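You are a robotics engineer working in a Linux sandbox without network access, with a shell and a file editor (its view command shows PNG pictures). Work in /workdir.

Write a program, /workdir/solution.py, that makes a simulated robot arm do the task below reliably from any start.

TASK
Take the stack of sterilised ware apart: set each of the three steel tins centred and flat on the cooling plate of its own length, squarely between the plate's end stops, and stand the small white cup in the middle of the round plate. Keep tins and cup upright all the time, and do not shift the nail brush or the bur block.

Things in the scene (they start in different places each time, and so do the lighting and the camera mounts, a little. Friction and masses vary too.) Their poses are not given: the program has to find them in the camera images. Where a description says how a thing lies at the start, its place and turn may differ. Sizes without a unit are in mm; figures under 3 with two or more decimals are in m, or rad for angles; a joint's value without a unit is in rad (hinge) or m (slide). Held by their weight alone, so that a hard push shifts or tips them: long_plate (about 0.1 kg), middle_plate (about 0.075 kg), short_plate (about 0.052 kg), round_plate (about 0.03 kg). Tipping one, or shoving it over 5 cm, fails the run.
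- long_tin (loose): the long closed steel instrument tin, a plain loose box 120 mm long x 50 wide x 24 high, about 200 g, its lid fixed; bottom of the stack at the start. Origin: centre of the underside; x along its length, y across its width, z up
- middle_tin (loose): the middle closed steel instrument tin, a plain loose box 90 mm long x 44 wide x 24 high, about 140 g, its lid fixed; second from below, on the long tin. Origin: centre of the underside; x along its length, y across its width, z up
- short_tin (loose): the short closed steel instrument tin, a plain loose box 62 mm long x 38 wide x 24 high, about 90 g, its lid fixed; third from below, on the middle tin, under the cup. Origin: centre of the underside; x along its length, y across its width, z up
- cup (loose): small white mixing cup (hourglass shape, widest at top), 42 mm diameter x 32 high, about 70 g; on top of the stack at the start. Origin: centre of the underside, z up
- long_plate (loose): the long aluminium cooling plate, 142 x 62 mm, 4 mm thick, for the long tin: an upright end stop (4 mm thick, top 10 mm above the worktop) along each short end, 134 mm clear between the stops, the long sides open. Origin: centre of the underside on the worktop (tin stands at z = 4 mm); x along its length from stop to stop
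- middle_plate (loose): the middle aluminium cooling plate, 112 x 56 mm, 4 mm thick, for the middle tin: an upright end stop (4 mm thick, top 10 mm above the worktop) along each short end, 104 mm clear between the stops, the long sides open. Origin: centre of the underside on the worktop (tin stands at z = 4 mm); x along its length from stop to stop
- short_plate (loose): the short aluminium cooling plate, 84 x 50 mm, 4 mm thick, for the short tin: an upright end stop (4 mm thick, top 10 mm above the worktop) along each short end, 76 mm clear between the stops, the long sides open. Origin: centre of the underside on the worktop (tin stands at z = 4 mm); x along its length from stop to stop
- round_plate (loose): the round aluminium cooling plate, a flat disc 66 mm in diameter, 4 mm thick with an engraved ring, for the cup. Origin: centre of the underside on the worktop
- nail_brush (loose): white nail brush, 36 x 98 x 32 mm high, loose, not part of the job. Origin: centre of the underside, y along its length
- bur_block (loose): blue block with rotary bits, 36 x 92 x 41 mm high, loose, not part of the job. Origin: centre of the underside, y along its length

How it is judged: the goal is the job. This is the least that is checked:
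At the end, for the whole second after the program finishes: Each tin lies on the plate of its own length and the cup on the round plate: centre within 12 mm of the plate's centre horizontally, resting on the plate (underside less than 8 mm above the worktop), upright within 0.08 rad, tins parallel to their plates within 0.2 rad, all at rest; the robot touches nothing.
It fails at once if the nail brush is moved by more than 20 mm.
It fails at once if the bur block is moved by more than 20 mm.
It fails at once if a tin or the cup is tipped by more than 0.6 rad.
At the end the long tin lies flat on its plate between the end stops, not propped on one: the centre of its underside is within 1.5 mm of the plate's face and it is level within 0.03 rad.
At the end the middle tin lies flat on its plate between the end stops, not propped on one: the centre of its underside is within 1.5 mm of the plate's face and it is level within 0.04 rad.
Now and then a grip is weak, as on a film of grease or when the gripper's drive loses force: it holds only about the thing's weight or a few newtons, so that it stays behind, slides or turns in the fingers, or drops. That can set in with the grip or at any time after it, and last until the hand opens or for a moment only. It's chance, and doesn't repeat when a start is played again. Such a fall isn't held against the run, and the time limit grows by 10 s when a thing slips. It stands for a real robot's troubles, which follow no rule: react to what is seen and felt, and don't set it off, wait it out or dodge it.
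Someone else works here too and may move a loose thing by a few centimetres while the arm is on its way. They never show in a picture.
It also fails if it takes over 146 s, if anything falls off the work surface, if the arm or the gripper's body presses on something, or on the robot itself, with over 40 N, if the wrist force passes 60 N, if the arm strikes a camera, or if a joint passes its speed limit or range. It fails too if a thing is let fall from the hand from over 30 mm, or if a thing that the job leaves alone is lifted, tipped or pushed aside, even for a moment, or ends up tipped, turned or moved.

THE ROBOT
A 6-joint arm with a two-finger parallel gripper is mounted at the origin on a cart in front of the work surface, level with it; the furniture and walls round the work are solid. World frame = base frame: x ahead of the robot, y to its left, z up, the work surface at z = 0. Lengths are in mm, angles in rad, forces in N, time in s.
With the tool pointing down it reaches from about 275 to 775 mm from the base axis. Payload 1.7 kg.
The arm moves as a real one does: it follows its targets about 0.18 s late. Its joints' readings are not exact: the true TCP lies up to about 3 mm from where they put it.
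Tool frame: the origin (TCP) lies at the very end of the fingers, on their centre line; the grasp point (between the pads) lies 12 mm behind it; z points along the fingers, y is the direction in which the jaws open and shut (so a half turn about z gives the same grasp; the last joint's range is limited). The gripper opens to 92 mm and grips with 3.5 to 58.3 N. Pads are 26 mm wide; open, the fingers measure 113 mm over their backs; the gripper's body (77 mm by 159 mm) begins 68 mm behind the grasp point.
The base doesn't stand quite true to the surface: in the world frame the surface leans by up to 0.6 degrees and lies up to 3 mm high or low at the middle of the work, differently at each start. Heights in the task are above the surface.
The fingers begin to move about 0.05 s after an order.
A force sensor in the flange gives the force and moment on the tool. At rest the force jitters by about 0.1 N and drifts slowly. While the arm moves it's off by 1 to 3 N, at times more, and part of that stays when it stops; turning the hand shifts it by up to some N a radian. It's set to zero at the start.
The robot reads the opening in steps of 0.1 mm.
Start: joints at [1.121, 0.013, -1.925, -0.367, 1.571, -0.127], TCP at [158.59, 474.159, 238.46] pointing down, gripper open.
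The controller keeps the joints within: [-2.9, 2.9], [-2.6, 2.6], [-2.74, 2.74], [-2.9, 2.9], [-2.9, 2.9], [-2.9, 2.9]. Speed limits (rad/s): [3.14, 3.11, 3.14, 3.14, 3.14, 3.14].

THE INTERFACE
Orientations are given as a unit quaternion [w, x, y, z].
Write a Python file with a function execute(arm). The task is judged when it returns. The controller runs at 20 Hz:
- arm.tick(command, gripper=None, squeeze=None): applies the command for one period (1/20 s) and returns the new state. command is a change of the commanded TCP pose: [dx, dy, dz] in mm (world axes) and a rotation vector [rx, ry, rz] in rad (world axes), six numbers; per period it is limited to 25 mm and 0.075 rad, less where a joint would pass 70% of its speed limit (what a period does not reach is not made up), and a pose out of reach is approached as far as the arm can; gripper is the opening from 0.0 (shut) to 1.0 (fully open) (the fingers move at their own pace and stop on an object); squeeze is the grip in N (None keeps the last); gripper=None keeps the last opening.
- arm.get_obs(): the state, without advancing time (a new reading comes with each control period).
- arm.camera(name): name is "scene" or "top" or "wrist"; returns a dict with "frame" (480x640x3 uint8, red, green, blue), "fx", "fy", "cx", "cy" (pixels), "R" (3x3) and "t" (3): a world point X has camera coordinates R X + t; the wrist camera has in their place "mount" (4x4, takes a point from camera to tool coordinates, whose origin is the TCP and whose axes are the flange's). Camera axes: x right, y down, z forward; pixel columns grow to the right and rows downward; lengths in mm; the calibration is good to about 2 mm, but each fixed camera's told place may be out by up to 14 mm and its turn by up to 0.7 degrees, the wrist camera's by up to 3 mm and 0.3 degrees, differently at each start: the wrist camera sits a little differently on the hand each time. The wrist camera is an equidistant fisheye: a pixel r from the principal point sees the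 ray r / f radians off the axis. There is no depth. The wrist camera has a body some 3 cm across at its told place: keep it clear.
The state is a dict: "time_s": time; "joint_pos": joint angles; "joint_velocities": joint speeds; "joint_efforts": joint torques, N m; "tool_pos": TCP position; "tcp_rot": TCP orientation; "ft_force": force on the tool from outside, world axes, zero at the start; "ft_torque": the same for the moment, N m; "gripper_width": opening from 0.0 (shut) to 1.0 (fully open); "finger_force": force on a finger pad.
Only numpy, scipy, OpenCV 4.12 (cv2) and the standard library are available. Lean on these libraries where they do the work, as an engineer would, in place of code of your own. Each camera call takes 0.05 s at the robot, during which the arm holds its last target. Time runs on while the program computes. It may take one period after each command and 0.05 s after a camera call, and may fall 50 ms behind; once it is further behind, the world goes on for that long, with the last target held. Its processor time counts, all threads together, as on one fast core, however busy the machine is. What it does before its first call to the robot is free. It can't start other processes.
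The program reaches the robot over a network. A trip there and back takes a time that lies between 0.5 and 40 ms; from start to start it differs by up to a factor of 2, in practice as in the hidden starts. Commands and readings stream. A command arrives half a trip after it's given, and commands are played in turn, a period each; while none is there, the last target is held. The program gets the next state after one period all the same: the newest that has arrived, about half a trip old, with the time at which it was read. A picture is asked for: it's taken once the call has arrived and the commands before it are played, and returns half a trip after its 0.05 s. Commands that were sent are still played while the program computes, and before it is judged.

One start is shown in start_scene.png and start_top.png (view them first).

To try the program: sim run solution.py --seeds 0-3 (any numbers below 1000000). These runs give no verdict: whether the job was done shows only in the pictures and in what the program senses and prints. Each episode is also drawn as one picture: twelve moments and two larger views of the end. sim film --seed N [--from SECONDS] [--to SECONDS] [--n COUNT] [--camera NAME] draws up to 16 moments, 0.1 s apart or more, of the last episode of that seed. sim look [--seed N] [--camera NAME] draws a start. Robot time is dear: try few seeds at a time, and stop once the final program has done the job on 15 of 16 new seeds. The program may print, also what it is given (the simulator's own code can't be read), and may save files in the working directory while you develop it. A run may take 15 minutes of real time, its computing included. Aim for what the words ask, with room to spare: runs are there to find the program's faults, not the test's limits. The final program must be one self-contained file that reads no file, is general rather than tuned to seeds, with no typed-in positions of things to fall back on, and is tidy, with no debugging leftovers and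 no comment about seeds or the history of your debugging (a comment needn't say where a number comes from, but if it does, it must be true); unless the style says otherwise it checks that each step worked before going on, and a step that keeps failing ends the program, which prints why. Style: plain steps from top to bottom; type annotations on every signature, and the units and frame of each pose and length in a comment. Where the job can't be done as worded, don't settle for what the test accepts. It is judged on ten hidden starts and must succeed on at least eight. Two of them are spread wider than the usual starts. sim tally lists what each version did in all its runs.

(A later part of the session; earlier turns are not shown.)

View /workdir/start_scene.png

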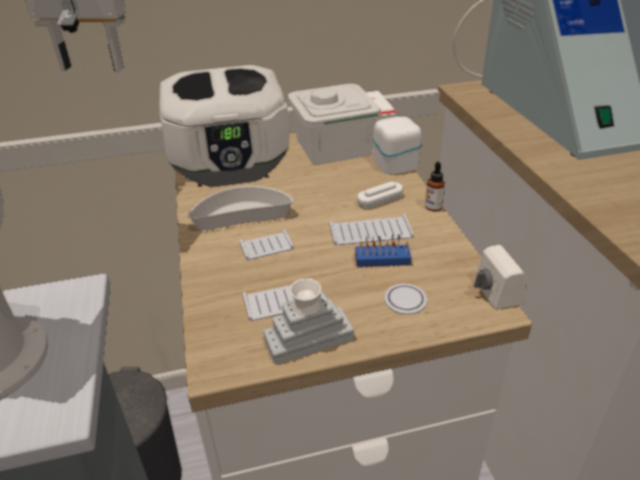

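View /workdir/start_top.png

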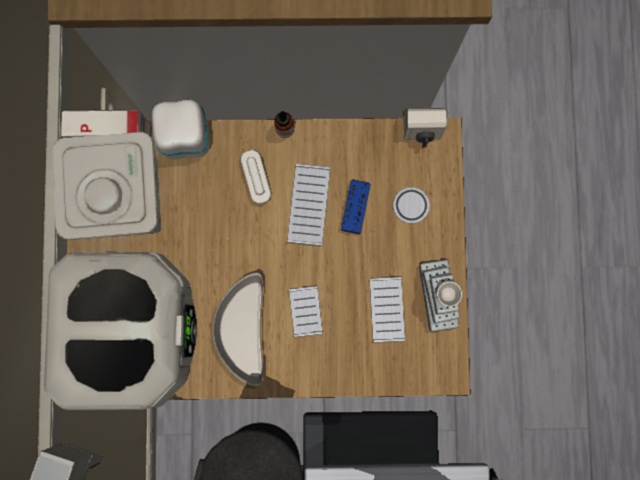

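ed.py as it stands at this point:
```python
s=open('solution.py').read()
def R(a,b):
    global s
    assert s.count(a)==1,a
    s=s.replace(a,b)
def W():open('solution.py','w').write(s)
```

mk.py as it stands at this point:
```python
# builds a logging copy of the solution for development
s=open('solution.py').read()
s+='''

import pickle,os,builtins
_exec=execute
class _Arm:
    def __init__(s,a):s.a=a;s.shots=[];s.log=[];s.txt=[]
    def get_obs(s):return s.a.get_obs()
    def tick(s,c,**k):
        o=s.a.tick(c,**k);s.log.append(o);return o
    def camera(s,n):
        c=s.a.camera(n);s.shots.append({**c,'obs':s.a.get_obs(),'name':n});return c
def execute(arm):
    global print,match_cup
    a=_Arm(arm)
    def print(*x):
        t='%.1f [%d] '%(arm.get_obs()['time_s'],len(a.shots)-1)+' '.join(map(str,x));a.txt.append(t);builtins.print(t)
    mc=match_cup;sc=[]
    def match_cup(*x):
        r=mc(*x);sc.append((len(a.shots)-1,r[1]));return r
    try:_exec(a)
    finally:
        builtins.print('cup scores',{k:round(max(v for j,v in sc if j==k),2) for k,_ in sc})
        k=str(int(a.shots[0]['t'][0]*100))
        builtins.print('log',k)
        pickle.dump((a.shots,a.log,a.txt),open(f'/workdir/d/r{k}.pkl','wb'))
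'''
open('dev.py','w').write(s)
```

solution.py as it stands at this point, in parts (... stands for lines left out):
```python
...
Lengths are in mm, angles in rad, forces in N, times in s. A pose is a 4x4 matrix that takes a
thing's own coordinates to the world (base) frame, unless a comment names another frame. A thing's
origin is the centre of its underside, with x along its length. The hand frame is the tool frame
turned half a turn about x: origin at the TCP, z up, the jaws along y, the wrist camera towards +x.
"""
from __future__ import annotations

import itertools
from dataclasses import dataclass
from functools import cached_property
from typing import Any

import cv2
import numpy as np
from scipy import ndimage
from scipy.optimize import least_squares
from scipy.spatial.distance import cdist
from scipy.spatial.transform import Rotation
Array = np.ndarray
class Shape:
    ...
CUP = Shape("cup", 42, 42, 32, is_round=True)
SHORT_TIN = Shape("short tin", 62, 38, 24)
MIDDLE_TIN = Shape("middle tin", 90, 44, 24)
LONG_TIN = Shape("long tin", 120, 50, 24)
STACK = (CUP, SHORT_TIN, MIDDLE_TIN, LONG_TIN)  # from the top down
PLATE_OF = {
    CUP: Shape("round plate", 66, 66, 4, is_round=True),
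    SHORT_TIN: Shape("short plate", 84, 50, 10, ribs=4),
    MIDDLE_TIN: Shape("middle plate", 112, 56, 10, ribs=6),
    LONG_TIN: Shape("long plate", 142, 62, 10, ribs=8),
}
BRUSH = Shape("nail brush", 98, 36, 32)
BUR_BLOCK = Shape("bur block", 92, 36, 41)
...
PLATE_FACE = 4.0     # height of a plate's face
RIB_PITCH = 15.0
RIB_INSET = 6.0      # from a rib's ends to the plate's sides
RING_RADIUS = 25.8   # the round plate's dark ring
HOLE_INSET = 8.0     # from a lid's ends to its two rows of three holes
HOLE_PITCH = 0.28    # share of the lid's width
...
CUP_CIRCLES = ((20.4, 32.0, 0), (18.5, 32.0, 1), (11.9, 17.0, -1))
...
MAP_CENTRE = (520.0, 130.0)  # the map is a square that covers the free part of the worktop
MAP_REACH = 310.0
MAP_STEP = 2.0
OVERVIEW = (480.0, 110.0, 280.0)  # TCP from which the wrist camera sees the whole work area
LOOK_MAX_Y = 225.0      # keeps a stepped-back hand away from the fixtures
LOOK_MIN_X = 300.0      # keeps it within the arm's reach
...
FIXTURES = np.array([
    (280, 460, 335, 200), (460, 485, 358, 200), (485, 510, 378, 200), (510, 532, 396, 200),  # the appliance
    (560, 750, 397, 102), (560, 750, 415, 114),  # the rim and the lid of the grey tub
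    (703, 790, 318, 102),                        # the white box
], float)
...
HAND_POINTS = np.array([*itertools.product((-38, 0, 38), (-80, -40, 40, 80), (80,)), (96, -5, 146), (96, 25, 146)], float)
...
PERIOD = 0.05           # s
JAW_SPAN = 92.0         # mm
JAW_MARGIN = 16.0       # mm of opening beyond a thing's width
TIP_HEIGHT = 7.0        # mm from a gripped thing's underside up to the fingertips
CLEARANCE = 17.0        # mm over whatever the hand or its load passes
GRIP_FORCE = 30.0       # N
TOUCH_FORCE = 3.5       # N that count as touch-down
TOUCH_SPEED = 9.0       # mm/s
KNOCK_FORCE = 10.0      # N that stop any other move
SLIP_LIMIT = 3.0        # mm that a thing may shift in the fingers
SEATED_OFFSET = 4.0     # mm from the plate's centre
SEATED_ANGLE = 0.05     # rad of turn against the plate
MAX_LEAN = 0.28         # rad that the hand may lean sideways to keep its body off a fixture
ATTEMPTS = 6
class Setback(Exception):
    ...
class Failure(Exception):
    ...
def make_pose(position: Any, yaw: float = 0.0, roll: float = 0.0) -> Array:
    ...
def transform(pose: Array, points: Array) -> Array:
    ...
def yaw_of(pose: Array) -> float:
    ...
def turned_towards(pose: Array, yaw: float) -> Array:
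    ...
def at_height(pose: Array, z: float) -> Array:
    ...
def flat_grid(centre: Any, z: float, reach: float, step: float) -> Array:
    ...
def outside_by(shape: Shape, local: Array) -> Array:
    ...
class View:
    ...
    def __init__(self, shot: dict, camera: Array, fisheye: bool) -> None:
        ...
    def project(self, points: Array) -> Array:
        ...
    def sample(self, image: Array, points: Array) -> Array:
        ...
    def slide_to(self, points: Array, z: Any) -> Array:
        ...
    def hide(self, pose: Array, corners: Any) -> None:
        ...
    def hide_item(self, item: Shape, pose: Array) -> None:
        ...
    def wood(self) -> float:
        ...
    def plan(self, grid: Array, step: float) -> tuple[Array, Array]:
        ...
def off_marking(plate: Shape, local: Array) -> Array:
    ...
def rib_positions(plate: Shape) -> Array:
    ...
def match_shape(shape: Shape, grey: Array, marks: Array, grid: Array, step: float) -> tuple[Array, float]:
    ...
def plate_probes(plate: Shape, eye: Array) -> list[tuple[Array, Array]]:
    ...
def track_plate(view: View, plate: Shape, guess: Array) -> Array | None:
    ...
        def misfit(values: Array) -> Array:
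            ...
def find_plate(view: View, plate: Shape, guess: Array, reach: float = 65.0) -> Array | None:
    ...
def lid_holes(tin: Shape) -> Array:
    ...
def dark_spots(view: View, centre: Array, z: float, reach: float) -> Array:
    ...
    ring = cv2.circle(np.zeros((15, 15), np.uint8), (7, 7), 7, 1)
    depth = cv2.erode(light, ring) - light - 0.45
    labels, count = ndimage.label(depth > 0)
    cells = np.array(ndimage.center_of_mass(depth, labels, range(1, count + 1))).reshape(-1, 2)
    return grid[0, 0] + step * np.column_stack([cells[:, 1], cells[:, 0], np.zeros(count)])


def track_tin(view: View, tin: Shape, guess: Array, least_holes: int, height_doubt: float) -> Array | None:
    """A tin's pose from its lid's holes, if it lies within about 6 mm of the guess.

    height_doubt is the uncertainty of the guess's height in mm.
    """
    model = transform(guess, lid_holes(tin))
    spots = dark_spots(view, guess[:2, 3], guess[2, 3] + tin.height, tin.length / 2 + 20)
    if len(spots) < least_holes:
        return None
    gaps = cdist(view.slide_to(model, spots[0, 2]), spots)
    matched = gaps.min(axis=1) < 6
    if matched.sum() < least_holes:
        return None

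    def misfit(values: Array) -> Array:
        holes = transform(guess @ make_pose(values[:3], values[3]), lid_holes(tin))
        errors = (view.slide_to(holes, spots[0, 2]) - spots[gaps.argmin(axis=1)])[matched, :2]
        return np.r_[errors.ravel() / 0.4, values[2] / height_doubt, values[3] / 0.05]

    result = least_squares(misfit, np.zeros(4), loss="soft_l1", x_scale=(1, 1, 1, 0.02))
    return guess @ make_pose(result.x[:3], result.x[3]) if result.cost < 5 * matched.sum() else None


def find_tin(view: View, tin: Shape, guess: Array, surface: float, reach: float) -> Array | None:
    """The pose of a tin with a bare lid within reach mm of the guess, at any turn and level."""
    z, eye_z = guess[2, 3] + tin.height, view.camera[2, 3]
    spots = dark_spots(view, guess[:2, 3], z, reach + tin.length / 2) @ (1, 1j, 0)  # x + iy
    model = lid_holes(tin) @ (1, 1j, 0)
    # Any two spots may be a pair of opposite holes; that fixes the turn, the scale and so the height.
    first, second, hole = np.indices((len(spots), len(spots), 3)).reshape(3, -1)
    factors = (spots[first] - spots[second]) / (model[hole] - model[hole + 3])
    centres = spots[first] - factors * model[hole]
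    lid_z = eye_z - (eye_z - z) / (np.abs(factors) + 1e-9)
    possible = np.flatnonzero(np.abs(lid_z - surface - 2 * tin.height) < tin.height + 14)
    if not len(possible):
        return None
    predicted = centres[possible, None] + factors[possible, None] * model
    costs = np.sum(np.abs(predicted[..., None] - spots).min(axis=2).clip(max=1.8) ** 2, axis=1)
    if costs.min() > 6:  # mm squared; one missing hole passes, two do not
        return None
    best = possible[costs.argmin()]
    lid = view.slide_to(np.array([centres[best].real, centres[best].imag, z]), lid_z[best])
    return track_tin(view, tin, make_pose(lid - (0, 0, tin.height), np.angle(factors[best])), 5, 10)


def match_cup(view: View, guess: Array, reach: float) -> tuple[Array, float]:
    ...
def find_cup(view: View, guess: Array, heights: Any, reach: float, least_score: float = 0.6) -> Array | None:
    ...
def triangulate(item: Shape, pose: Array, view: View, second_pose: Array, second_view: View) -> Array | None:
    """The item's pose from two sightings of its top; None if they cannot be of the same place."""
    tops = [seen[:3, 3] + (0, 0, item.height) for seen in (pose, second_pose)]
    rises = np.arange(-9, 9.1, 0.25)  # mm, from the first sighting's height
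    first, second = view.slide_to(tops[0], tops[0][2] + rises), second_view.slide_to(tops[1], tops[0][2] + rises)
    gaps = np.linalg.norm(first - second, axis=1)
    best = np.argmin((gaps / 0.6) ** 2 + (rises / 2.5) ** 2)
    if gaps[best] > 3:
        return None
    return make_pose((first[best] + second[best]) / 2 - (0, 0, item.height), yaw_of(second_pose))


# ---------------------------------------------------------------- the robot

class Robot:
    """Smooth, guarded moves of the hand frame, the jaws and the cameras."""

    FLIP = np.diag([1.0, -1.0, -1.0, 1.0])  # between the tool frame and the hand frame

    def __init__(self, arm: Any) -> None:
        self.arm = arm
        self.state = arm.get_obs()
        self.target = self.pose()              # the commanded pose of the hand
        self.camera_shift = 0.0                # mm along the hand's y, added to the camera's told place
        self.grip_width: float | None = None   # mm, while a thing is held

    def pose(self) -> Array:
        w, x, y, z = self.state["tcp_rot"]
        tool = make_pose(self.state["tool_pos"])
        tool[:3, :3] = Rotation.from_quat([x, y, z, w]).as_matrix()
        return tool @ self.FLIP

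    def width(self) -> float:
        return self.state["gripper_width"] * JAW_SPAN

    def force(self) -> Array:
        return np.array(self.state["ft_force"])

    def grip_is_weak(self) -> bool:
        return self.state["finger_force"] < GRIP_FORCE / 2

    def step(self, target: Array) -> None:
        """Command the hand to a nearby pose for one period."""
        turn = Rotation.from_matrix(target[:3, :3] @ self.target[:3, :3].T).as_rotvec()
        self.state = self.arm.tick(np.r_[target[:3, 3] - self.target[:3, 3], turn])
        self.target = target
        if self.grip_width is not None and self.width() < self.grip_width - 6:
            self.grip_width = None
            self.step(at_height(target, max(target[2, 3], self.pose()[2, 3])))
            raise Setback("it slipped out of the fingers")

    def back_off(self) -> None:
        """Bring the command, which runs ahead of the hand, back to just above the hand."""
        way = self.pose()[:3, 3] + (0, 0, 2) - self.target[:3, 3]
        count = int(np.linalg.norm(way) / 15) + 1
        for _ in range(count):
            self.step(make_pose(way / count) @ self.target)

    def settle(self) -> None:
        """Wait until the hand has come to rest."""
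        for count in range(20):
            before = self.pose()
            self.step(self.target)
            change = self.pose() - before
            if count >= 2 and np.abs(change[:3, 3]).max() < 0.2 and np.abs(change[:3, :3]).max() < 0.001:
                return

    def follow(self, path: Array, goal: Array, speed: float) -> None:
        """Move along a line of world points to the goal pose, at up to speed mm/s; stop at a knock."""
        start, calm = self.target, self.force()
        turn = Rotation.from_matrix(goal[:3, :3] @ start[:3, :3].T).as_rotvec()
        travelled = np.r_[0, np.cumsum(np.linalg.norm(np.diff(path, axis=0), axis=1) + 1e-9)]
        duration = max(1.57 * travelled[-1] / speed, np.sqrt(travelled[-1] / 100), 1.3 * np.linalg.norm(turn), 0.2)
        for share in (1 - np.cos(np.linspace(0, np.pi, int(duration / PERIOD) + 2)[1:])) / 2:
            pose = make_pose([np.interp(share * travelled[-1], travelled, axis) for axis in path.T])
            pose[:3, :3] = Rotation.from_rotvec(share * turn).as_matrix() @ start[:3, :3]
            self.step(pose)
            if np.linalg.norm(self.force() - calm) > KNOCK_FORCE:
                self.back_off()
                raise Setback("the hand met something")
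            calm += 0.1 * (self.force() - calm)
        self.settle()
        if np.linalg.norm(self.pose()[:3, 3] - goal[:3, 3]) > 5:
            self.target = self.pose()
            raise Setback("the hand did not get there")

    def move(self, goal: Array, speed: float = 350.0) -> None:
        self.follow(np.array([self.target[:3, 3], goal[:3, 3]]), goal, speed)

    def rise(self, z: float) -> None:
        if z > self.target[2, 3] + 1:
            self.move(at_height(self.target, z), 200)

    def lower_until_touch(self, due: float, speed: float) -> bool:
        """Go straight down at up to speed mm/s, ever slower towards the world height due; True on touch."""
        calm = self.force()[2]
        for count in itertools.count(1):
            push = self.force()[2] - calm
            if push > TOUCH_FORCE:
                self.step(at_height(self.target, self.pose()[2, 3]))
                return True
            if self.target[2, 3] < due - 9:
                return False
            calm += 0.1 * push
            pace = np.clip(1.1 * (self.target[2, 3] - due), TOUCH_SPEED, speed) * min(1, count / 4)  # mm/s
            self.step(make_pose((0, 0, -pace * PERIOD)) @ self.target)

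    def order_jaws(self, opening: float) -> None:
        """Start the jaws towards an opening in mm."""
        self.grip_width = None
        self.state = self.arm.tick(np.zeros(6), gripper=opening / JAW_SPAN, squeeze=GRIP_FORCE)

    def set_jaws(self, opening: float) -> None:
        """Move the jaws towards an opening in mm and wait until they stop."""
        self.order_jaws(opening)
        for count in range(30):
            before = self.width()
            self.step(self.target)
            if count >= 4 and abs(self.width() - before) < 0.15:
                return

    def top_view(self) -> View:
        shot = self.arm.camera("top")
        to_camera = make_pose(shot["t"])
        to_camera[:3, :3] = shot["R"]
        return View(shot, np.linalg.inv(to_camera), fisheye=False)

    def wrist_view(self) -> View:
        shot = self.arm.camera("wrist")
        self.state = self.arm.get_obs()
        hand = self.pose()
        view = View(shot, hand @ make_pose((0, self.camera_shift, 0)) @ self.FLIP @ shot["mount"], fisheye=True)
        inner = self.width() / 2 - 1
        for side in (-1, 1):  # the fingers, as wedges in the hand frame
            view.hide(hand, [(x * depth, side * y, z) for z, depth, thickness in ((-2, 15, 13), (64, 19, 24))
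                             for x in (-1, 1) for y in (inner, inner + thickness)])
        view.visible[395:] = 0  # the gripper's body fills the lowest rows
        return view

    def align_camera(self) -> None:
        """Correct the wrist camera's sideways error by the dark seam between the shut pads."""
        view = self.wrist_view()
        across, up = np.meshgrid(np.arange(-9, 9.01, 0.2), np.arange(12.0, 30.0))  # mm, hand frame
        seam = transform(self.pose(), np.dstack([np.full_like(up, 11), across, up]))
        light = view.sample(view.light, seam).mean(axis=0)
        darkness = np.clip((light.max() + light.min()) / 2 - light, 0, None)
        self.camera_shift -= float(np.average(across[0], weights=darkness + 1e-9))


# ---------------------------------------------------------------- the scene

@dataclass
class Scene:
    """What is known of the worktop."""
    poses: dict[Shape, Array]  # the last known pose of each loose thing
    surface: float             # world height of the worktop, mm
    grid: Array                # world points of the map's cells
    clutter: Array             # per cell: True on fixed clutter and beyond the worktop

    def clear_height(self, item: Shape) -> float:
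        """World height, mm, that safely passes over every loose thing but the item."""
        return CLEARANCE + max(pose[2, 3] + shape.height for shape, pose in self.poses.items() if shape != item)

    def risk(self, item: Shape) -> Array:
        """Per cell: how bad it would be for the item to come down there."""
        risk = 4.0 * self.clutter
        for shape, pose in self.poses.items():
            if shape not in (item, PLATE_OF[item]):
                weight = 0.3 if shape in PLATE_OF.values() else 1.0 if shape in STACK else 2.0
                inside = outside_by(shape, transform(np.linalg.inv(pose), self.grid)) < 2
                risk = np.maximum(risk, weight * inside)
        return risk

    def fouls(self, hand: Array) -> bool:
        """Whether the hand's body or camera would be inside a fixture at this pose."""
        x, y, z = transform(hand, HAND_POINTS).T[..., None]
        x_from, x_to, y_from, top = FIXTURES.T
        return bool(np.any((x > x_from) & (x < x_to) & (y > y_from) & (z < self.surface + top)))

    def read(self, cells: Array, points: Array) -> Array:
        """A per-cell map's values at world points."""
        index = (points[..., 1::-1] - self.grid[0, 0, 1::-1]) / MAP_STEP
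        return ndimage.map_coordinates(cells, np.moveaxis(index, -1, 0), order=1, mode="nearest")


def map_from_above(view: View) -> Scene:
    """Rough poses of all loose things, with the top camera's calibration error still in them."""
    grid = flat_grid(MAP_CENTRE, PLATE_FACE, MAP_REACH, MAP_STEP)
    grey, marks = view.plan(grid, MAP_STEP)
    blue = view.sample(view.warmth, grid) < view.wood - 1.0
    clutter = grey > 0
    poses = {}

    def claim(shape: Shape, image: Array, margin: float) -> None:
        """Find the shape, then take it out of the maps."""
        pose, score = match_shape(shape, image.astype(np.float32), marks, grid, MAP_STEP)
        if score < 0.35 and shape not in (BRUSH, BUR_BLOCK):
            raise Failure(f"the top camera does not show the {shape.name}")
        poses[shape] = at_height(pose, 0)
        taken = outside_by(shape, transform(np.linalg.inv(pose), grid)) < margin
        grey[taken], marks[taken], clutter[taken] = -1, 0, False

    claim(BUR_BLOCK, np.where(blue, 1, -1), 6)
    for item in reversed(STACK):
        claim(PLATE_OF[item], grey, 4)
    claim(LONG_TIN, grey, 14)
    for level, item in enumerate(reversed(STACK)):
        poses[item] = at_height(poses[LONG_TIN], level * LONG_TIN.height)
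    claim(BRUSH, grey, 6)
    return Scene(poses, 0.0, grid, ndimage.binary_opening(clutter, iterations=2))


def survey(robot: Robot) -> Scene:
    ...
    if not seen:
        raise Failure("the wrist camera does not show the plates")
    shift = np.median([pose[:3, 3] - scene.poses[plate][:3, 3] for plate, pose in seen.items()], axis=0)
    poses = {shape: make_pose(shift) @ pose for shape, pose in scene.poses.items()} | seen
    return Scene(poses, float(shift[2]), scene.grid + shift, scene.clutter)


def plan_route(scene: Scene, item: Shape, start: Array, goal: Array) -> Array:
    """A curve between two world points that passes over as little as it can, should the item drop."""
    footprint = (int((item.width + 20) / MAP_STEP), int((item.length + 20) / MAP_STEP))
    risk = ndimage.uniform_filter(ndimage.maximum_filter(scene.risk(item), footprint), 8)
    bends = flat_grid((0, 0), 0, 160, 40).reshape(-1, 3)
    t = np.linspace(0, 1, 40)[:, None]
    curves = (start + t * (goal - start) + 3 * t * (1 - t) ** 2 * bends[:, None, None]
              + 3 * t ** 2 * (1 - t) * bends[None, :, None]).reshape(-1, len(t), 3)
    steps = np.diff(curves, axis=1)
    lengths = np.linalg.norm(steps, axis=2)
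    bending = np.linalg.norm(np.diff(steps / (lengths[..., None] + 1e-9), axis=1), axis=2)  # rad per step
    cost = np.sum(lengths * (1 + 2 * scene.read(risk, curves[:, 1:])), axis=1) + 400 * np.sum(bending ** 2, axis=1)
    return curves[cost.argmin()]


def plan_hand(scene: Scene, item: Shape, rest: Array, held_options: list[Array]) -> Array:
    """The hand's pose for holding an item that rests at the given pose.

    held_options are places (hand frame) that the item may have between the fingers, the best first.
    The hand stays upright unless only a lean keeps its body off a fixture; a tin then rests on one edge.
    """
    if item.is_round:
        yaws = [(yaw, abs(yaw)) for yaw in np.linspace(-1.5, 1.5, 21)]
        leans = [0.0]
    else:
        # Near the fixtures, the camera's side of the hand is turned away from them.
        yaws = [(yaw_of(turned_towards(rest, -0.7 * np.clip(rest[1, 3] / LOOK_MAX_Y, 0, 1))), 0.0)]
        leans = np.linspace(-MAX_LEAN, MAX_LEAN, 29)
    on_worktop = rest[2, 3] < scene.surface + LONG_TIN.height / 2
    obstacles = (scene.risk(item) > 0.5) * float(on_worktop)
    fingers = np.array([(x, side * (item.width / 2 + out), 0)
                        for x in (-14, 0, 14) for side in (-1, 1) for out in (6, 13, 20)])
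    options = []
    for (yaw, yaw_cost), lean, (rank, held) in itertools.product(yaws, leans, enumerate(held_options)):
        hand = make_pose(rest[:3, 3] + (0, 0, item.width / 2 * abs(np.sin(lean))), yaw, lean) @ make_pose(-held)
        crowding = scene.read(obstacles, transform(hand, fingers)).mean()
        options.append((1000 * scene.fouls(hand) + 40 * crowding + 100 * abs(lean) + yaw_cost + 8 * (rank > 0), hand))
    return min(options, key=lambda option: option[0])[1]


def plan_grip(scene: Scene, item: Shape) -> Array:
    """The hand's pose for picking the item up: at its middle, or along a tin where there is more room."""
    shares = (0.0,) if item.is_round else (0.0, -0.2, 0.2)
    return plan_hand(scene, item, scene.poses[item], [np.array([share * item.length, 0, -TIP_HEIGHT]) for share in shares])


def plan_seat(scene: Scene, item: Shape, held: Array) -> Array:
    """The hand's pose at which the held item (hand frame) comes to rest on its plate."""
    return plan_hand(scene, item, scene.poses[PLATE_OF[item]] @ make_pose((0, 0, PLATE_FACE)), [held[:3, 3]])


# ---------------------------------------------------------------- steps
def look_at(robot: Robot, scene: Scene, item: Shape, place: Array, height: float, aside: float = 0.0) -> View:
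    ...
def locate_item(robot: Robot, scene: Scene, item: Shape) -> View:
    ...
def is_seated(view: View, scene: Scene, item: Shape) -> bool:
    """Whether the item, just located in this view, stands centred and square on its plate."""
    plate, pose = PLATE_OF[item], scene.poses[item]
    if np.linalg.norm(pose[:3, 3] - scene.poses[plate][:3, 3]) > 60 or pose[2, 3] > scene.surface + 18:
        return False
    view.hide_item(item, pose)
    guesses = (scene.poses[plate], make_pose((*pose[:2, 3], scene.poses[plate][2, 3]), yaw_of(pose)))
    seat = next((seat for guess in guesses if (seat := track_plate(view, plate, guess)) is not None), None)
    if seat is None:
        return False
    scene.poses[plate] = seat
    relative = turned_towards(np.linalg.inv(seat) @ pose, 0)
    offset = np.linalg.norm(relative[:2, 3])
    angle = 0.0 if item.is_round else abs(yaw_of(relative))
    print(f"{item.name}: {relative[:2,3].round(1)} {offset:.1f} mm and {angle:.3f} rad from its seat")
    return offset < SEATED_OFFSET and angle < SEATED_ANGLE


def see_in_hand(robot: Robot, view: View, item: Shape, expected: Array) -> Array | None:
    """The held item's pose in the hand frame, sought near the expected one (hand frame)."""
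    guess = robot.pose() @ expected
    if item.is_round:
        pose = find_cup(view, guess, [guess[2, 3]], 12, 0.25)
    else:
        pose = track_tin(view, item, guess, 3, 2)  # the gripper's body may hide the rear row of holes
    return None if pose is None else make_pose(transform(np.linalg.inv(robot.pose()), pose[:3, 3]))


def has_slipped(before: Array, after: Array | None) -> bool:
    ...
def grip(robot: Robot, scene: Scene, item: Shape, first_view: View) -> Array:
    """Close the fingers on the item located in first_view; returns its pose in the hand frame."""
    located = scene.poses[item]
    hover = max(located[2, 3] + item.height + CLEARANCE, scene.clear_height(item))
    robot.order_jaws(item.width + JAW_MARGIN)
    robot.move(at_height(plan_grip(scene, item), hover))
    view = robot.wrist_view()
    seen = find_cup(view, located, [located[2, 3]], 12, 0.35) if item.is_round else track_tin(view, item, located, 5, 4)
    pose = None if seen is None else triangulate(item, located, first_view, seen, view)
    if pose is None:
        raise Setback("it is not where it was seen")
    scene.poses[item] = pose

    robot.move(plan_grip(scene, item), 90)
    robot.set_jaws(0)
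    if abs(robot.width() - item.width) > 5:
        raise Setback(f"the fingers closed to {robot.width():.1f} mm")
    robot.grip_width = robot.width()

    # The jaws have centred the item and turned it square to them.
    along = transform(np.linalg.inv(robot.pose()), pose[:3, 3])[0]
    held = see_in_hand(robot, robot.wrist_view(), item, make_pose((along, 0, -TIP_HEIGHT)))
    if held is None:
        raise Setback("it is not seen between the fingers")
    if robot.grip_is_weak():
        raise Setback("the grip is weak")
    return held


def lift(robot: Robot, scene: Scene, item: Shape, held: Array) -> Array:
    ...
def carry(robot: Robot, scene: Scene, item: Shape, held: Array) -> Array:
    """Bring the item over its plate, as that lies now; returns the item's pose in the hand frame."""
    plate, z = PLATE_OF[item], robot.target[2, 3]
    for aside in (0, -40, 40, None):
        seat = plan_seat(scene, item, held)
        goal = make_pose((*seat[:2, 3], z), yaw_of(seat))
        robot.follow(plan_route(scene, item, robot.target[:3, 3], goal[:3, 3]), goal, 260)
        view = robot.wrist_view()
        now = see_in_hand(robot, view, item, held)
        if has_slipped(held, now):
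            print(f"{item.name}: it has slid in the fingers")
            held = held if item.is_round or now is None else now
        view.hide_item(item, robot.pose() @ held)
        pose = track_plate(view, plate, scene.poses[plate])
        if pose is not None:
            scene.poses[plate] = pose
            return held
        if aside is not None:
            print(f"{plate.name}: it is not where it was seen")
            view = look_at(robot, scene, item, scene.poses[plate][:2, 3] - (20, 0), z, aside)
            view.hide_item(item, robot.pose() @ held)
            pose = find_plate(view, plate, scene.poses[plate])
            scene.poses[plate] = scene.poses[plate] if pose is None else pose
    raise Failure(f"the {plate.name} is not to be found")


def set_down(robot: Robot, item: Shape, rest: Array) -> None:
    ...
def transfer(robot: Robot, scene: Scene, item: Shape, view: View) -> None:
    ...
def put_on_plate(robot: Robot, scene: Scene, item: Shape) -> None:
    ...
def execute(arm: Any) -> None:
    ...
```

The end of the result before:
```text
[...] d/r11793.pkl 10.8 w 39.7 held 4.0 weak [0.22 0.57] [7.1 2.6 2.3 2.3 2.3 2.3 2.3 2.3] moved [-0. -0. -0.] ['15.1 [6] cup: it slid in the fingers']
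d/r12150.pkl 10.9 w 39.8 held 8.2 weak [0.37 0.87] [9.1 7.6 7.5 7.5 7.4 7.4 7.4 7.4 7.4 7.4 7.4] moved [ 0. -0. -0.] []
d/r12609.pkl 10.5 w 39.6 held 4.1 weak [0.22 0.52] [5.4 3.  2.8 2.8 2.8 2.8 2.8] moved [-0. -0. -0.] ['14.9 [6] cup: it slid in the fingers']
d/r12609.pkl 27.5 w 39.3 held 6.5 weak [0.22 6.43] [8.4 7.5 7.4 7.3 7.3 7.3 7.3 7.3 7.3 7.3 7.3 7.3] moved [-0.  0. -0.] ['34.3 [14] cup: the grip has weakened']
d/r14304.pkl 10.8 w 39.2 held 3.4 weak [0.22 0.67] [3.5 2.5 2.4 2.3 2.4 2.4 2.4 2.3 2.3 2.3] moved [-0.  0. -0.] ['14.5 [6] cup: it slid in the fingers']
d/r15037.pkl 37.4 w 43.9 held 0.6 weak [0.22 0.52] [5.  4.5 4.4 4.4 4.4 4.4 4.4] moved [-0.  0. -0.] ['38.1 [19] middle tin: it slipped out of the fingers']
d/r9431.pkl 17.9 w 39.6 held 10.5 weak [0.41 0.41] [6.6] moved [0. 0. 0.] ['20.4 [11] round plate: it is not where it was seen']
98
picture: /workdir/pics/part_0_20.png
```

```bash
cd /workdir; python3 - <<'E'
from ed import *
import ed
def between(a,b,new):
    i=ed.s.index(a);j=ed.s.index(b,i);ed.s=ed.s[:i]+new+ed.s[j:]
R("import itertools\n","import itertools\nfrom collections.abc import Callable\n")
between("def track_tin","def find_tin",'''def track_tin(view: View, tin: Shape, guess: Array, height_doubt: float) -> Array | None:
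    """The pose of a tin close to the guess, from at least three of its holes.

    height_doubt is the uncertainty of the guess's height in mm. An error in height shows as a shift
    along the tin, so a hole is sought farther along (12 mm) than across (5 mm).
    """
    z = guess[2, 3] + tin.height
    spots = dark_spots(view, guess[:2, 3], z, tin.length / 2 + 20)
    if len(spots) < 3:
        return None
    expected = view.slide_to(transform(guess, lid_holes(tin)), z)
    gaps = cdist(*((points @ guess[:3, :2]) / (12, 5) for points in (expected, spots)))
    matched = gaps.min(axis=1) < 1
    if matched.sum() < 3:
        return None

    def misfit(values: Array) -> Array:
        holes = transform(guess @ make_pose(values[:3], values[3]), lid_holes(tin))
        errors = (view.slide_to(holes, z) - spots[gaps.argmin(axis=1)])[matched, :2]
        return np.r_[errors.ravel() / 0.4, values[2] / height_doubt, values[3] / 0.05]

    result = least_squares(misfit, np.zeros(4), loss="soft_l1", x_scale=(1, 1, 1, 0.02))
    return guess @ make_pose(result.x[:3], result.x[3]) if result.cost < 6 * matched.sum() else None


''')
between("    costs = np.sum(np.abs(predicted","    lid = view.slide_to",'''    errors = np.abs(predicted[..., None] - spots).min(axis=2).clip(max=2.5)  # mm
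    closest = np.sum(errors ** 2, axis=1).argmin()
    if np.sum(errors[closest] < 2.5) < 5:  # the edge of a shadow may swallow a hole
        return None
    best = possible[closest]
''')
R("np.angle(factors[best])), 5, 10)","np.angle(factors[best])), 10)")
R("track_tin(view, item, located, 5, 4)","track_tin(view, item, located, 4)")
R('''speed: float) -> None:
        """Move along a line of world points to the goal pose, at up to speed mm/s; stop at a knock."""''','''speed: float, can_put_down: Callable[[], bool] | None = None) -> None:
        """Move along a line of world points to the goal pose, at up to speed mm/s.

        The move is broken off at a knock, and when the grip is weak at a place where can_put_down holds.
        """''')
R('''            calm += 0.1 * (self.force() - calm)
''','''            if can_put_down is not None and self.grip_is_weak() and can_put_down():
                raise Setback("the grip has weakened")
            calm += 0.1 * (self.force() - calm)
''')
R('''    def move(self, goal: Array, speed: float = 350.0) -> None:
        self.follow(np.array([self.target[:3, 3], goal[:3, 3]]), goal, speed)''','''    def move(self, goal: Array, speed: float = 350.0, can_put_down: Callable[[], bool] | None = None) -> None:
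        self.follow(np.array([self.target[:3, 3], goal[:3, 3]]), goal, speed, can_put_down)''')
between("    def risk(self","    def fouls",'''    def risk(self, item: Shape) -> Array:
        """Per cell: how bad it would be for the item to come down with its centre there."""
        risk = 4.0 * self.clutter
        for shape, pose in self.poses.items():
            if shape not in (item, PLATE_OF[item]):
                weight = 0.3 if shape in PLATE_OF.values() else 1.0 if shape in STACK else 2.0
                inside = outside_by(shape, transform(np.linalg.inv(pose), self.grid)) < 2
                risk = np.maximum(risk, weight * inside)
        footprint = (int((item.width + 20) / MAP_STEP), int((item.length + 20) / MAP_STEP))  # cells
        return ndimage.uniform_filter(ndimage.maximum_filter(risk, footprint), 8)

    def crowding(self, item: Shape, hands: Array) -> Array:
        """Per hand pose: how far, mm, the fingers opened round the item come too close to other things."""
        tips = np.array([(x, side * ((item.width + JAW_MARGIN) / 2 + out), 0, 1)
                         for x in (-13, 0, 13) for side in (-1, 1) for out in (0, 11)])
        points = np.einsum("hij,pj->hpi", hands[:, :3], tips)
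        crowding = 10 * self.read(self.clutter.astype(float), points) * (points[..., 2] < self.surface + BUR_BLOCK.height)
        for shape, pose in self.poses.items():
            # Whatever the item stands on is below the fingertips; so is a plate's face.
            if shape != item and pose[2, 3] + min(shape.height, 24) > self.poses[item][2, 3] + 6 or shape == BUR_BLOCK:
                local = transform(np.linalg.inv(pose), points)
                crowding = np.maximum(crowding, np.minimum(4 - outside_by(shape, local), shape.height + 2 - local[..., 2]))
        return crowding.max(axis=1)

''')
between("    def crowding","    def fouls",'''    def crowding(self, item: Shape, hand: Array, rest: Array) -> float:
        """How far, mm, fingers open round the item at its pose rest come too close to its neighbours."""
        tips = transform(hand, np.array([(x, side * ((item.width + JAW_MARGIN) / 2 + out), 0)
                                         for x in (-13, 0, 13) for side in (-1, 1) for out in (0, 11)]))
        worst = 10 * self.read(self.clutter, tips).max()
        for shape, pose in self.poses.items():
            is_support = np.linalg.norm(pose[:2, 3] - rest[:2, 3]) < 25 and pose[2, 3] < rest[2, 3]
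            if shape != item and not is_support:
                local = (tips - pose[:3, 3]) @ pose[:3, :3]
                worst = max(worst, np.minimum(4 - outside_by(shape, local), 3 * (shape.height + 2 - local[:, 2])).max())
        return float(worst)

''')
R("clutter: Array             # per cell: True on","clutter: Array             # per cell: 1 on")
R("ndimage.binary_opening(clutter, iterations=2))","ndimage.binary_opening(clutter, iterations=2).astype(float))")
R("def plan_route(scene: Scene, item: Shape,","def plan_route(scene: Scene, risk: Array,")
R('''that passes over as little as it can, should the item drop."""
    footprint = (int((item.width + 20) / MAP_STEP), int((item.length + 20) / MAP_STEP))
    risk = ndimage.uniform_filter(ndimage.maximum_filter(scene.risk(item), footprint), 8)
''','''that is short, smooth and passes over little risk."""
''')
between("    on_worktop =","def plan_seat",'''    options = []
    for (yaw, yaw_cost), held in itertools.product(yaws, held_options):
        hands = [make_pose(rest[:3, 3] + (0, 0, item.width / 2 * abs(np.sin(lean))), yaw, lean) @ make_pose(-held)
                 for lean in leans]
        hand = next((hand for hand in hands if not scene.fouls(hand)), hands[0])
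        cost = 100 * scene.fouls(hand) + 2 * scene.crowding(item, hand, rest) + yaw_cost
        options.append((cost + 0.2 * np.linalg.norm(held - held_options[0]), hand))
    return min(options, key=lambda option: option[0])[1]


def plan_grip(scene: Scene, item: Shape) -> Array:
    """The hand's pose for picking the item up: at its middle, or else where there is room for the fingers."""
    shares = (0.0,) if item.is_round else (0.0, -0.15, 0.15, -0.3, 0.3)
    places = [np.array([share * item.length, 0, -tip]) for tip in (TIP_HEIGHT, TIP_HEIGHT + 6) for share in shares]
    return plan_hand(scene, item, scene.poses[item], places)


''')
R("leans = np.linspace(-MAX_LEAN, MAX_LEAN, 29)","leans = sorted(np.linspace(-MAX_LEAN, MAX_LEAN, 29), key=abs)")
between("def see_in_hand","def grip(",'''def see_in_hand(robot: Robot, view: View, item: Shape, expected: Array) -> Array:
    """The held item's pose in the hand frame; the expected one if a shadow hides its markings."""
    guess = robot.pose() @ expected
    if item.is_round:
        pose = find_cup(view, guess, guess[2, 3] - np.array([0, 7, 14, 21]), 6, 0.3)
    else:
        pose = track_tin(view, item, guess, 2)
    return expected if pose is None else make_pose(transform(np.linalg.inv(robot.pose()), pose[:3, 3]))


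def has_slipped(before: Array, after: Array) -> bool:
    return bool(np.linalg.norm(after[:3, 3] - before[:3, 3]) > SLIP_LIMIT)


''')
R("robot.move(plan_grip(scene, item), 90)","robot.move(plan_grip(scene, item), 55)")
between("    along = transform(np.linalg","def carry",'''    along, _, up = transform(np.linalg.inv(robot.pose()), pose[:3, 3])
    return see_in_hand(robot, robot.wrist_view(), item, make_pose((along, 0, up)))


def lift(robot: Robot, scene: Scene, item: Shape, held: Array) -> Array:
    """Raise the item to its carrying height and check that it came along; returns its pose in the hand frame."""
    z = max(scene.clear_height(item), scene.poses[item][2, 3] + CLEARANCE) - held[2, 3]
    robot.move(make_pose((*robot.target[:2, 3], z), yaw_of(robot.target)), 150, can_put_down=lambda: True)
    now = see_in_hand(robot, robot.wrist_view(), item, held)
    if has_slipped(held, now):
        raise Setback("it slid in the fingers")
    if robot.grip_is_weak():
        raise Setback("the grip has weakened")
    return now


''')
R('''plate, z = PLATE_OF[item], robot.target[2, 3]''','''plate, z, risk = PLATE_OF[item], robot.target[2, 3], scene.risk(item)''')
R('''        robot.follow(plan_route(scene, item, robot.target[:3, 3], goal[:3, 3]), goal, 260)
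''','''        route = plan_route(scene, risk, robot.target[:3, 3], goal[:3, 3])
        robot.follow(route, goal, 240, can_put_down=lambda: scene.read(risk, robot.target[None, :3, 3])[0] < 0.05)
''')
R("            held = held if item.is_round or now is None else now\n","            held = now\n")
R("{relative[:2,3].round(1)} ","")
W()
E
sed -i 's/^    \(.*\)lambda: True)/    \1lambda: True)/' solution.py; python3 mk.py; sed -n '/^# -* the scene/,$p' solution.py
```

View /workdir/pics/part_0_20.png

```text
# ---------------------------------------------------------------- the scene

@dataclass
class Scene:
    """What is known of the worktop."""
    poses: dict[Shape, Array]  # the last known pose of each loose thing
    surface: float             # world height of the worktop, mm
    grid: Array                # world points of the map's cells
    clutter: Array             # per cell: 1 on fixed clutter and beyond the worktop

    def clear_height(self, item: Shape) -> float:
        """World height, mm, that safely passes over every loose thing but the item."""
        return CLEARANCE + max(pose[2, 3] + shape.height for shape, pose in self.poses.items() if shape != item)

    def risk(self, item: Shape) -> Array:
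        """Per cell: how bad it would be for the item to come down with its centre there."""
        risk = 4.0 * self.clutter
        for shape, pose in self.poses.items():
            if shape not in (item, PLATE_OF[item]):
                weight = 0.3 if shape in PLATE_OF.values() else 1.0 if shape in STACK else 2.0
                inside = outside_by(shape, transform(np.linalg.inv(pose), self.grid)) < 2
                risk = np.maximum(risk, weight * inside)
        footprint = (int((item.width + 20) / MAP_STEP), int((item.length + 20) / MAP_STEP))  # cells
        return ndimage.uniform_filter(ndimage.maximum_filter(risk, footprint), 8)

    def crowding(self, item: Shape, hand: Array, rest: Array) -> float:
        """How far, mm, fingers open round the item at its pose rest come too close to its neighbours."""
        tips = transform(hand, np.array([(x, side * ((item.width + JAW_MARGIN) / 2 + out), 0)
                                         for x in (-13, 0, 13) for side in (-1, 1) for out in (0, 11)]))
        worst = 10 * self.read(self.clutter, tips).max()
        for shape, pose in self.poses.items():
            is_support = np.linalg.norm(pose[:2, 3] - rest[:2, 3]) < 25 and pose[2, 3] < rest[2, 3]
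            if shape != item and not is_support:
                local = (tips - pose[:3, 3]) @ pose[:3, :3]
                worst = max(worst, np.minimum(4 - outside_by(shape, local), 3 * (shape.height + 2 - local[:, 2])).max())
        return float(worst)

    def fouls(self, hand: Array) -> bool:
        """Whether the hand's body or camera would be inside a fixture at this pose."""
        x, y, z = transform(hand, HAND_POINTS).T[..., None]
        x_from, x_to, y_from, top = FIXTURES.T
        return bool(np.any((x > x_from) & (x < x_to) & (y > y_from) & (z < self.surface + top)))

    def read(self, cells: Array, points: Array) -> Array:
        """A per-cell map's values at world points."""
        index = (points[..., 1::-1] - self.grid[0, 0, 1::-1]) / MAP_STEP
        return ndimage.map_coordinates(cells, np.moveaxis(index, -1, 0), order=1, mode="nearest")


def map_from_above(view: View) -> Scene:
    """Rough poses of all loose things, with the top camera's calibration error still in them."""
    grid = flat_grid(MAP_CENTRE, PLATE_FACE, MAP_REACH, MAP_STEP)
    grey, marks = view.plan(grid, MAP_STEP)
    blue = view.sample(view.warmth, grid) < view.wood - 1.0
    clutter = grey > 0
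    poses = {}

    def claim(shape: Shape, image: Array, margin: float) -> None:
        """Find the shape, then take it out of the maps."""
        pose, score = match_shape(shape, image.astype(np.float32), marks, grid, MAP_STEP)
        if score < 0.35 and shape not in (BRUSH, BUR_BLOCK):
            raise Failure(f"the top camera does not show the {shape.name}")
        poses[shape] = at_height(pose, 0)
        taken = outside_by(shape, transform(np.linalg.inv(pose), grid)) < margin
        grey[taken], marks[taken], clutter[taken] = -1, 0, False

    claim(BUR_BLOCK, np.where(blue, 1, -1), 6)
    for item in reversed(STACK):
        claim(PLATE_OF[item], grey, 4)
    claim(LONG_TIN, grey, 14)
    for level, item in enumerate(reversed(STACK)):
        poses[item] = at_height(poses[LONG_TIN], level * LONG_TIN.height)
    claim(BRUSH, grey, 6)
    return Scene(poses, 0.0, grid, ndimage.binary_opening(clutter, iterations=2).astype(float))


def survey(robot: Robot) -> Scene:
    """Map the worktop with the top camera and tie the map to the hand by the plates."""
    scene = map_from_above(robot.top_view())
    robot.order_jaws(0)
    robot.move(make_pose(OVERVIEW))
    robot.align_camera()
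    view = robot.wrist_view()
    seen = {plate: find_plate(view, plate, scene.poses[plate], reach=45) for plate in PLATE_OF.values()}
    seen = {plate: pose for plate, pose in seen.items() if pose is not None}
    if not seen:
        raise Failure("the wrist camera does not show the plates")
    shift = np.median([pose[:3, 3] - scene.poses[plate][:3, 3] for plate, pose in seen.items()], axis=0)
    poses = {shape: make_pose(shift) @ pose for shape, pose in scene.poses.items()} | seen
    return Scene(poses, float(shift[2]), scene.grid + shift, scene.clutter)


def plan_route(scene: Scene, risk: Array, start: Array, goal: Array) -> Array:
    """A curve between two world points that is short, smooth and passes over little risk."""
    bends = flat_grid((0, 0), 0, 160, 40).reshape(-1, 3)
    t = np.linspace(0, 1, 40)[:, None]
    curves = (start + t * (goal - start) + 3 * t * (1 - t) ** 2 * bends[:, None, None]
              + 3 * t ** 2 * (1 - t) * bends[None, :, None]).reshape(-1, len(t), 3)
    steps = np.diff(curves, axis=1)
    lengths = np.linalg.norm(steps, axis=2)
    bending = np.linalg.norm(np.diff(steps / (lengths[..., None] + 1e-9), axis=1), axis=2)  # rad per step
    cost = np.sum(lengths * (1 + 2 * scene.read(risk, curves[:, 1:])), axis=1) + 400 * np.sum(bending ** 2, axis=1)
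    return curves[cost.argmin()]


def plan_hand(scene: Scene, item: Shape, rest: Array, held_options: list[Array]) -> Array:
    """The hand's pose for holding an item that rests at the given pose.

    held_options are places (hand frame) that the item may have between the fingers, the best first.
    The hand stays upright unless only a lean keeps its body off a fixture; a tin then rests on one edge.
    """
    if item.is_round:
        yaws = [(yaw, abs(yaw)) for yaw in np.linspace(-1.5, 1.5, 21)]
        leans = [0.0]
    else:
        # Near the fixtures, the camera's side of the hand is turned away from them.
        yaws = [(yaw_of(turned_towards(rest, -0.7 * np.clip(rest[1, 3] / LOOK_MAX_Y, 0, 1))), 0.0)]
        leans = sorted(np.linspace(-MAX_LEAN, MAX_LEAN, 29), key=abs)
    options = []
    for (yaw, yaw_cost), held in itertools.product(yaws, held_options):
        hands = [make_pose(rest[:3, 3] + (0, 0, item.width / 2 * abs(np.sin(lean))), yaw, lean) @ make_pose(-held)
                 for lean in leans]
        hand = next((hand for hand in hands if not scene.fouls(hand)), hands[0])
        cost = 100 * scene.fouls(hand) + 2 * scene.crowding(item, hand, rest) + yaw_cost
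        options.append((cost + 0.2 * np.linalg.norm(held - held_options[0]), hand))
    return min(options, key=lambda option: option[0])[1]


def plan_grip(scene: Scene, item: Shape) -> Array:
    """The hand's pose for picking the item up: at its middle, or else where there is room for the fingers."""
    shares = (0.0,) if item.is_round else (0.0, -0.15, 0.15, -0.3, 0.3)
    places = [np.array([share * item.length, 0, -tip]) for tip in (TIP_HEIGHT, TIP_HEIGHT + 6) for share in shares]
    return plan_hand(scene, item, scene.poses[item], places)


def plan_seat(scene: Scene, item: Shape, held: Array) -> Array:
    """The hand's pose at which the held item (hand frame) comes to rest on its plate."""
    return plan_hand(scene, item, scene.poses[PLATE_OF[item]] @ make_pose((0, 0, PLATE_FACE)), [held[:3, 3]])


# ---------------------------------------------------------------- steps

def look_at(robot: Robot, scene: Scene, item: Shape, place: Array, height: float, aside: float = 0.0) -> View:
    """Bring the wrist camera over a place (x, y), the TCP at least at the world height given."""
    clear = scene.clear_height(item) + TIP_HEIGHT
    goal = make_pose((max(place[0] - 70, LOOK_MIN_X), min(place[1] - 10 + aside, LOOK_MAX_Y), max(height, clear)))
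    robot.move(goal)
    return robot.wrist_view()


def locate_item(robot: Robot, scene: Scene, item: Shape) -> View:
    """Find the item from above, first where it was last known and then more widely."""
    last = scene.poses[item]
    top = last[2, 3] + item.height
    robot.rise(max(scene.clear_height(item), top + CLEARANCE))
    robot.order_jaws(JAW_SPAN)
    heights = [scene.surface + level for level in (2, 26, 48, 72)]  # on the worktop, a plate or tins
    for lift, aside, reach in ((75, 0, 60), (110, -40, 100), (150, 50, 150)):
        view = look_at(robot, scene, item, last[:2, 3], top + lift, aside)
        if item.is_round:
            pose = find_cup(view, last, heights, reach)
        else:
            pose = find_tin(view, item, last, scene.surface, reach)
        if pose is not None:
            scene.poses[item] = pose
            return view
    raise Failure(f"the {item.name} is not to be seen standing upright")


def is_seated(view: View, scene: Scene, item: Shape) -> bool:
    """Whether the item, just located in this view, stands centred and square on its plate."""
    plate, pose = PLATE_OF[item], scene.poses[item]
    if np.linalg.norm(pose[:3, 3] - scene.poses[plate][:3, 3]) > 60 or pose[2, 3] > scene.surface + 18:
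        return False
    view.hide_item(item, pose)
    guesses = (scene.poses[plate], make_pose((*pose[:2, 3], scene.poses[plate][2, 3]), yaw_of(pose)))
    seat = next((seat for guess in guesses if (seat := track_plate(view, plate, guess)) is not None), None)
    if seat is None:
        return False
    scene.poses[plate] = seat
    relative = turned_towards(np.linalg.inv(seat) @ pose, 0)
    offset = np.linalg.norm(relative[:2, 3])
    angle = 0.0 if item.is_round else abs(yaw_of(relative))
    print(f"{item.name}: {offset:.1f} mm and {angle:.3f} rad from its seat")
    return offset < SEATED_OFFSET and angle < SEATED_ANGLE


def see_in_hand(robot: Robot, view: View, item: Shape, expected: Array) -> Array:
    """The held item's pose in the hand frame; the expected one if a shadow hides its markings."""
    guess = robot.pose() @ expected
    if item.is_round:
        pose = find_cup(view, guess, guess[2, 3] - np.array([0, 7, 14, 21]), 6, 0.3)
    else:
        pose = track_tin(view, item, guess, 2)
    return expected if pose is None else make_pose(transform(np.linalg.inv(robot.pose()), pose[:3, 3]))


def has_slipped(before: Array, after: Array) -> bool:
    return bool(np.linalg.norm(after[:3, 3] - before[:3, 3]) > SLIP_LIMIT)


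def grip(robot: Robot, scene: Scene, item: Shape, first_view: View) -> Array:
    """Close the fingers on the item located in first_view; returns its pose in the hand frame."""
    located = scene.poses[item]
    hover = max(located[2, 3] + item.height + CLEARANCE, scene.clear_height(item))
    robot.order_jaws(item.width + JAW_MARGIN)
    robot.move(at_height(plan_grip(scene, item), hover))
    view = robot.wrist_view()
    seen = find_cup(view, located, [located[2, 3]], 12, 0.35) if item.is_round else track_tin(view, item, located, 4)
    pose = None if seen is None else triangulate(item, located, first_view, seen, view)
    if pose is None:
        raise Setback("it is not where it was seen")
    scene.poses[item] = pose

    robot.move(plan_grip(scene, item), 55)
    robot.set_jaws(0)
    if abs(robot.width() - item.width) > 5:
        raise Setback(f"the fingers closed to {robot.width():.1f} mm")
    robot.grip_width = robot.width()

    # The jaws have centred the item and turned it square to them.
    along, _, up = transform(np.linalg.inv(robot.pose()), pose[:3, 3])
    return see_in_hand(robot, robot.wrist_view(), item, make_pose((along, 0, up)))


def lift(robot: Robot, scene: Scene, item: Shape, held: Array) -> Array:
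    """Raise the item to its carrying height and check that it came along; returns its pose in the hand frame."""
    z = max(scene.clear_height(item), scene.poses[item][2, 3] + CLEARANCE) - held[2, 3]
    robot.move(make_pose((*robot.target[:2, 3], z), yaw_of(robot.target)), 150, can_put_down=lambda: True)
    now = see_in_hand(robot, robot.wrist_view(), item, held)
    if has_slipped(held, now):
        raise Setback("it slid in the fingers")
    if robot.grip_is_weak():
        raise Setback("the grip has weakened")
    return now


def carry(robot: Robot, scene: Scene, item: Shape, held: Array) -> Array:
    """Bring the item over its plate, as that lies now; returns the item's pose in the hand frame."""
    plate, z, risk = PLATE_OF[item], robot.target[2, 3], scene.risk(item)
    for aside in (0, -40, 40, None):
        seat = plan_seat(scene, item, held)
        goal = make_pose((*seat[:2, 3], z), yaw_of(seat))
        route = plan_route(scene, risk, robot.target[:3, 3], goal[:3, 3])
        robot.follow(route, goal, 240, can_put_down=lambda: scene.read(risk, robot.target[None, :3, 3])[0] < 0.05)
        view = robot.wrist_view()
        now = see_in_hand(robot, view, item, held)
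        if has_slipped(held, now):
            print(f"{item.name}: it has slid in the fingers")
            held = now
        view.hide_item(item, robot.pose() @ held)
        pose = track_plate(view, plate, scene.poses[plate])
        if pose is not None:
            scene.poses[plate] = pose
            return held
        if aside is not None:
            print(f"{plate.name}: it is not where it was seen")
            view = look_at(robot, scene, item, scene.poses[plate][:2, 3] - (20, 0), z, aside)
            view.hide_item(item, robot.pose() @ held)
            pose = find_plate(view, plate, scene.poses[plate])
            scene.poses[plate] = scene.poses[plate] if pose is None else pose
    raise Failure(f"the {plate.name} is not to be found")


def set_down(robot: Robot, item: Shape, rest: Array) -> None:
    """Lower the held item by touch to where the hand has the pose rest, and let go."""
    robot.move(at_height(rest, max(robot.target[2, 3], rest[2, 3])))
    speed, felt_at = 50.0, np.inf
    # A touch that comes early is believed only when it is felt twice at the same height.
    while robot.lower_until_touch(rest[2, 3], speed) and rest[2, 3] + 4 < robot.pose()[2, 3] < felt_at - 2:
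        speed, felt_at = TOUCH_SPEED, robot.pose()[2, 3]
        robot.back_off()
        robot.settle()
    robot.settle()
    robot.set_jaws(item.width + JAW_MARGIN)


def transfer(robot: Robot, scene: Scene, item: Shape, view: View) -> None:
    """Move the item located in the view to its plate, keeping track of it if that goes wrong."""
    try:
        held = grip(robot, scene, item, view)
    except Setback:
        robot.set_jaws(item.width + JAW_MARGIN)
        raise
    gripped_at = robot.target
    try:
        held = lift(robot, scene, item, held)
    except Setback:
        if robot.grip_width is not None:
            set_down(robot, item, gripped_at)
        raise
    try:
        held = carry(robot, scene, item, held)
        set_down(robot, item, plan_seat(scene, item, held))
    except Setback:
        if robot.grip_width is not None:
            set_down(robot, item, at_height(robot.target, scene.surface - held[2, 3]))
        raise
    finally:
        last = robot.pose() @ held
        scene.poses[item] = make_pose((*last[:2, 3], scene.surface + PLATE_FACE), yaw_of(last))


def put_on_plate(robot: Robot, scene: Scene, item: Shape) -> None:
    """Handle the item until it is seen to be seated on its plate."""
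    reason = ""
    for attempt in range(ATTEMPTS + 1):
        try:
            view = locate_item(robot, scene, item)
            if is_seated(view, scene, item):
                return
            if attempt < ATTEMPTS:
                reason = "it does not sit squarely"
                transfer(robot, scene, item, view)
        except Setback as setback:
            reason = str(setback)
            print(f"{item.name}: {reason}")
    raise Failure(f"the {item.name} could not be set on its plate: {reason}")


def execute(arm: Any) -> None:
    cv2.setNumThreads(1)
    robot = Robot(arm)
    try:
        scene = survey(robot)
        for item in STACK:
            put_on_plate(robot, scene, item)
        # Someone may have moved a thing since it was set down.
        for item in reversed(STACK[:-1]):
            put_on_plate(robot, scene, item)
        print("All four things are on their plates.")
    except (Failure, Setback) as failure:
        print(f"Stopped: {failure}.")
```

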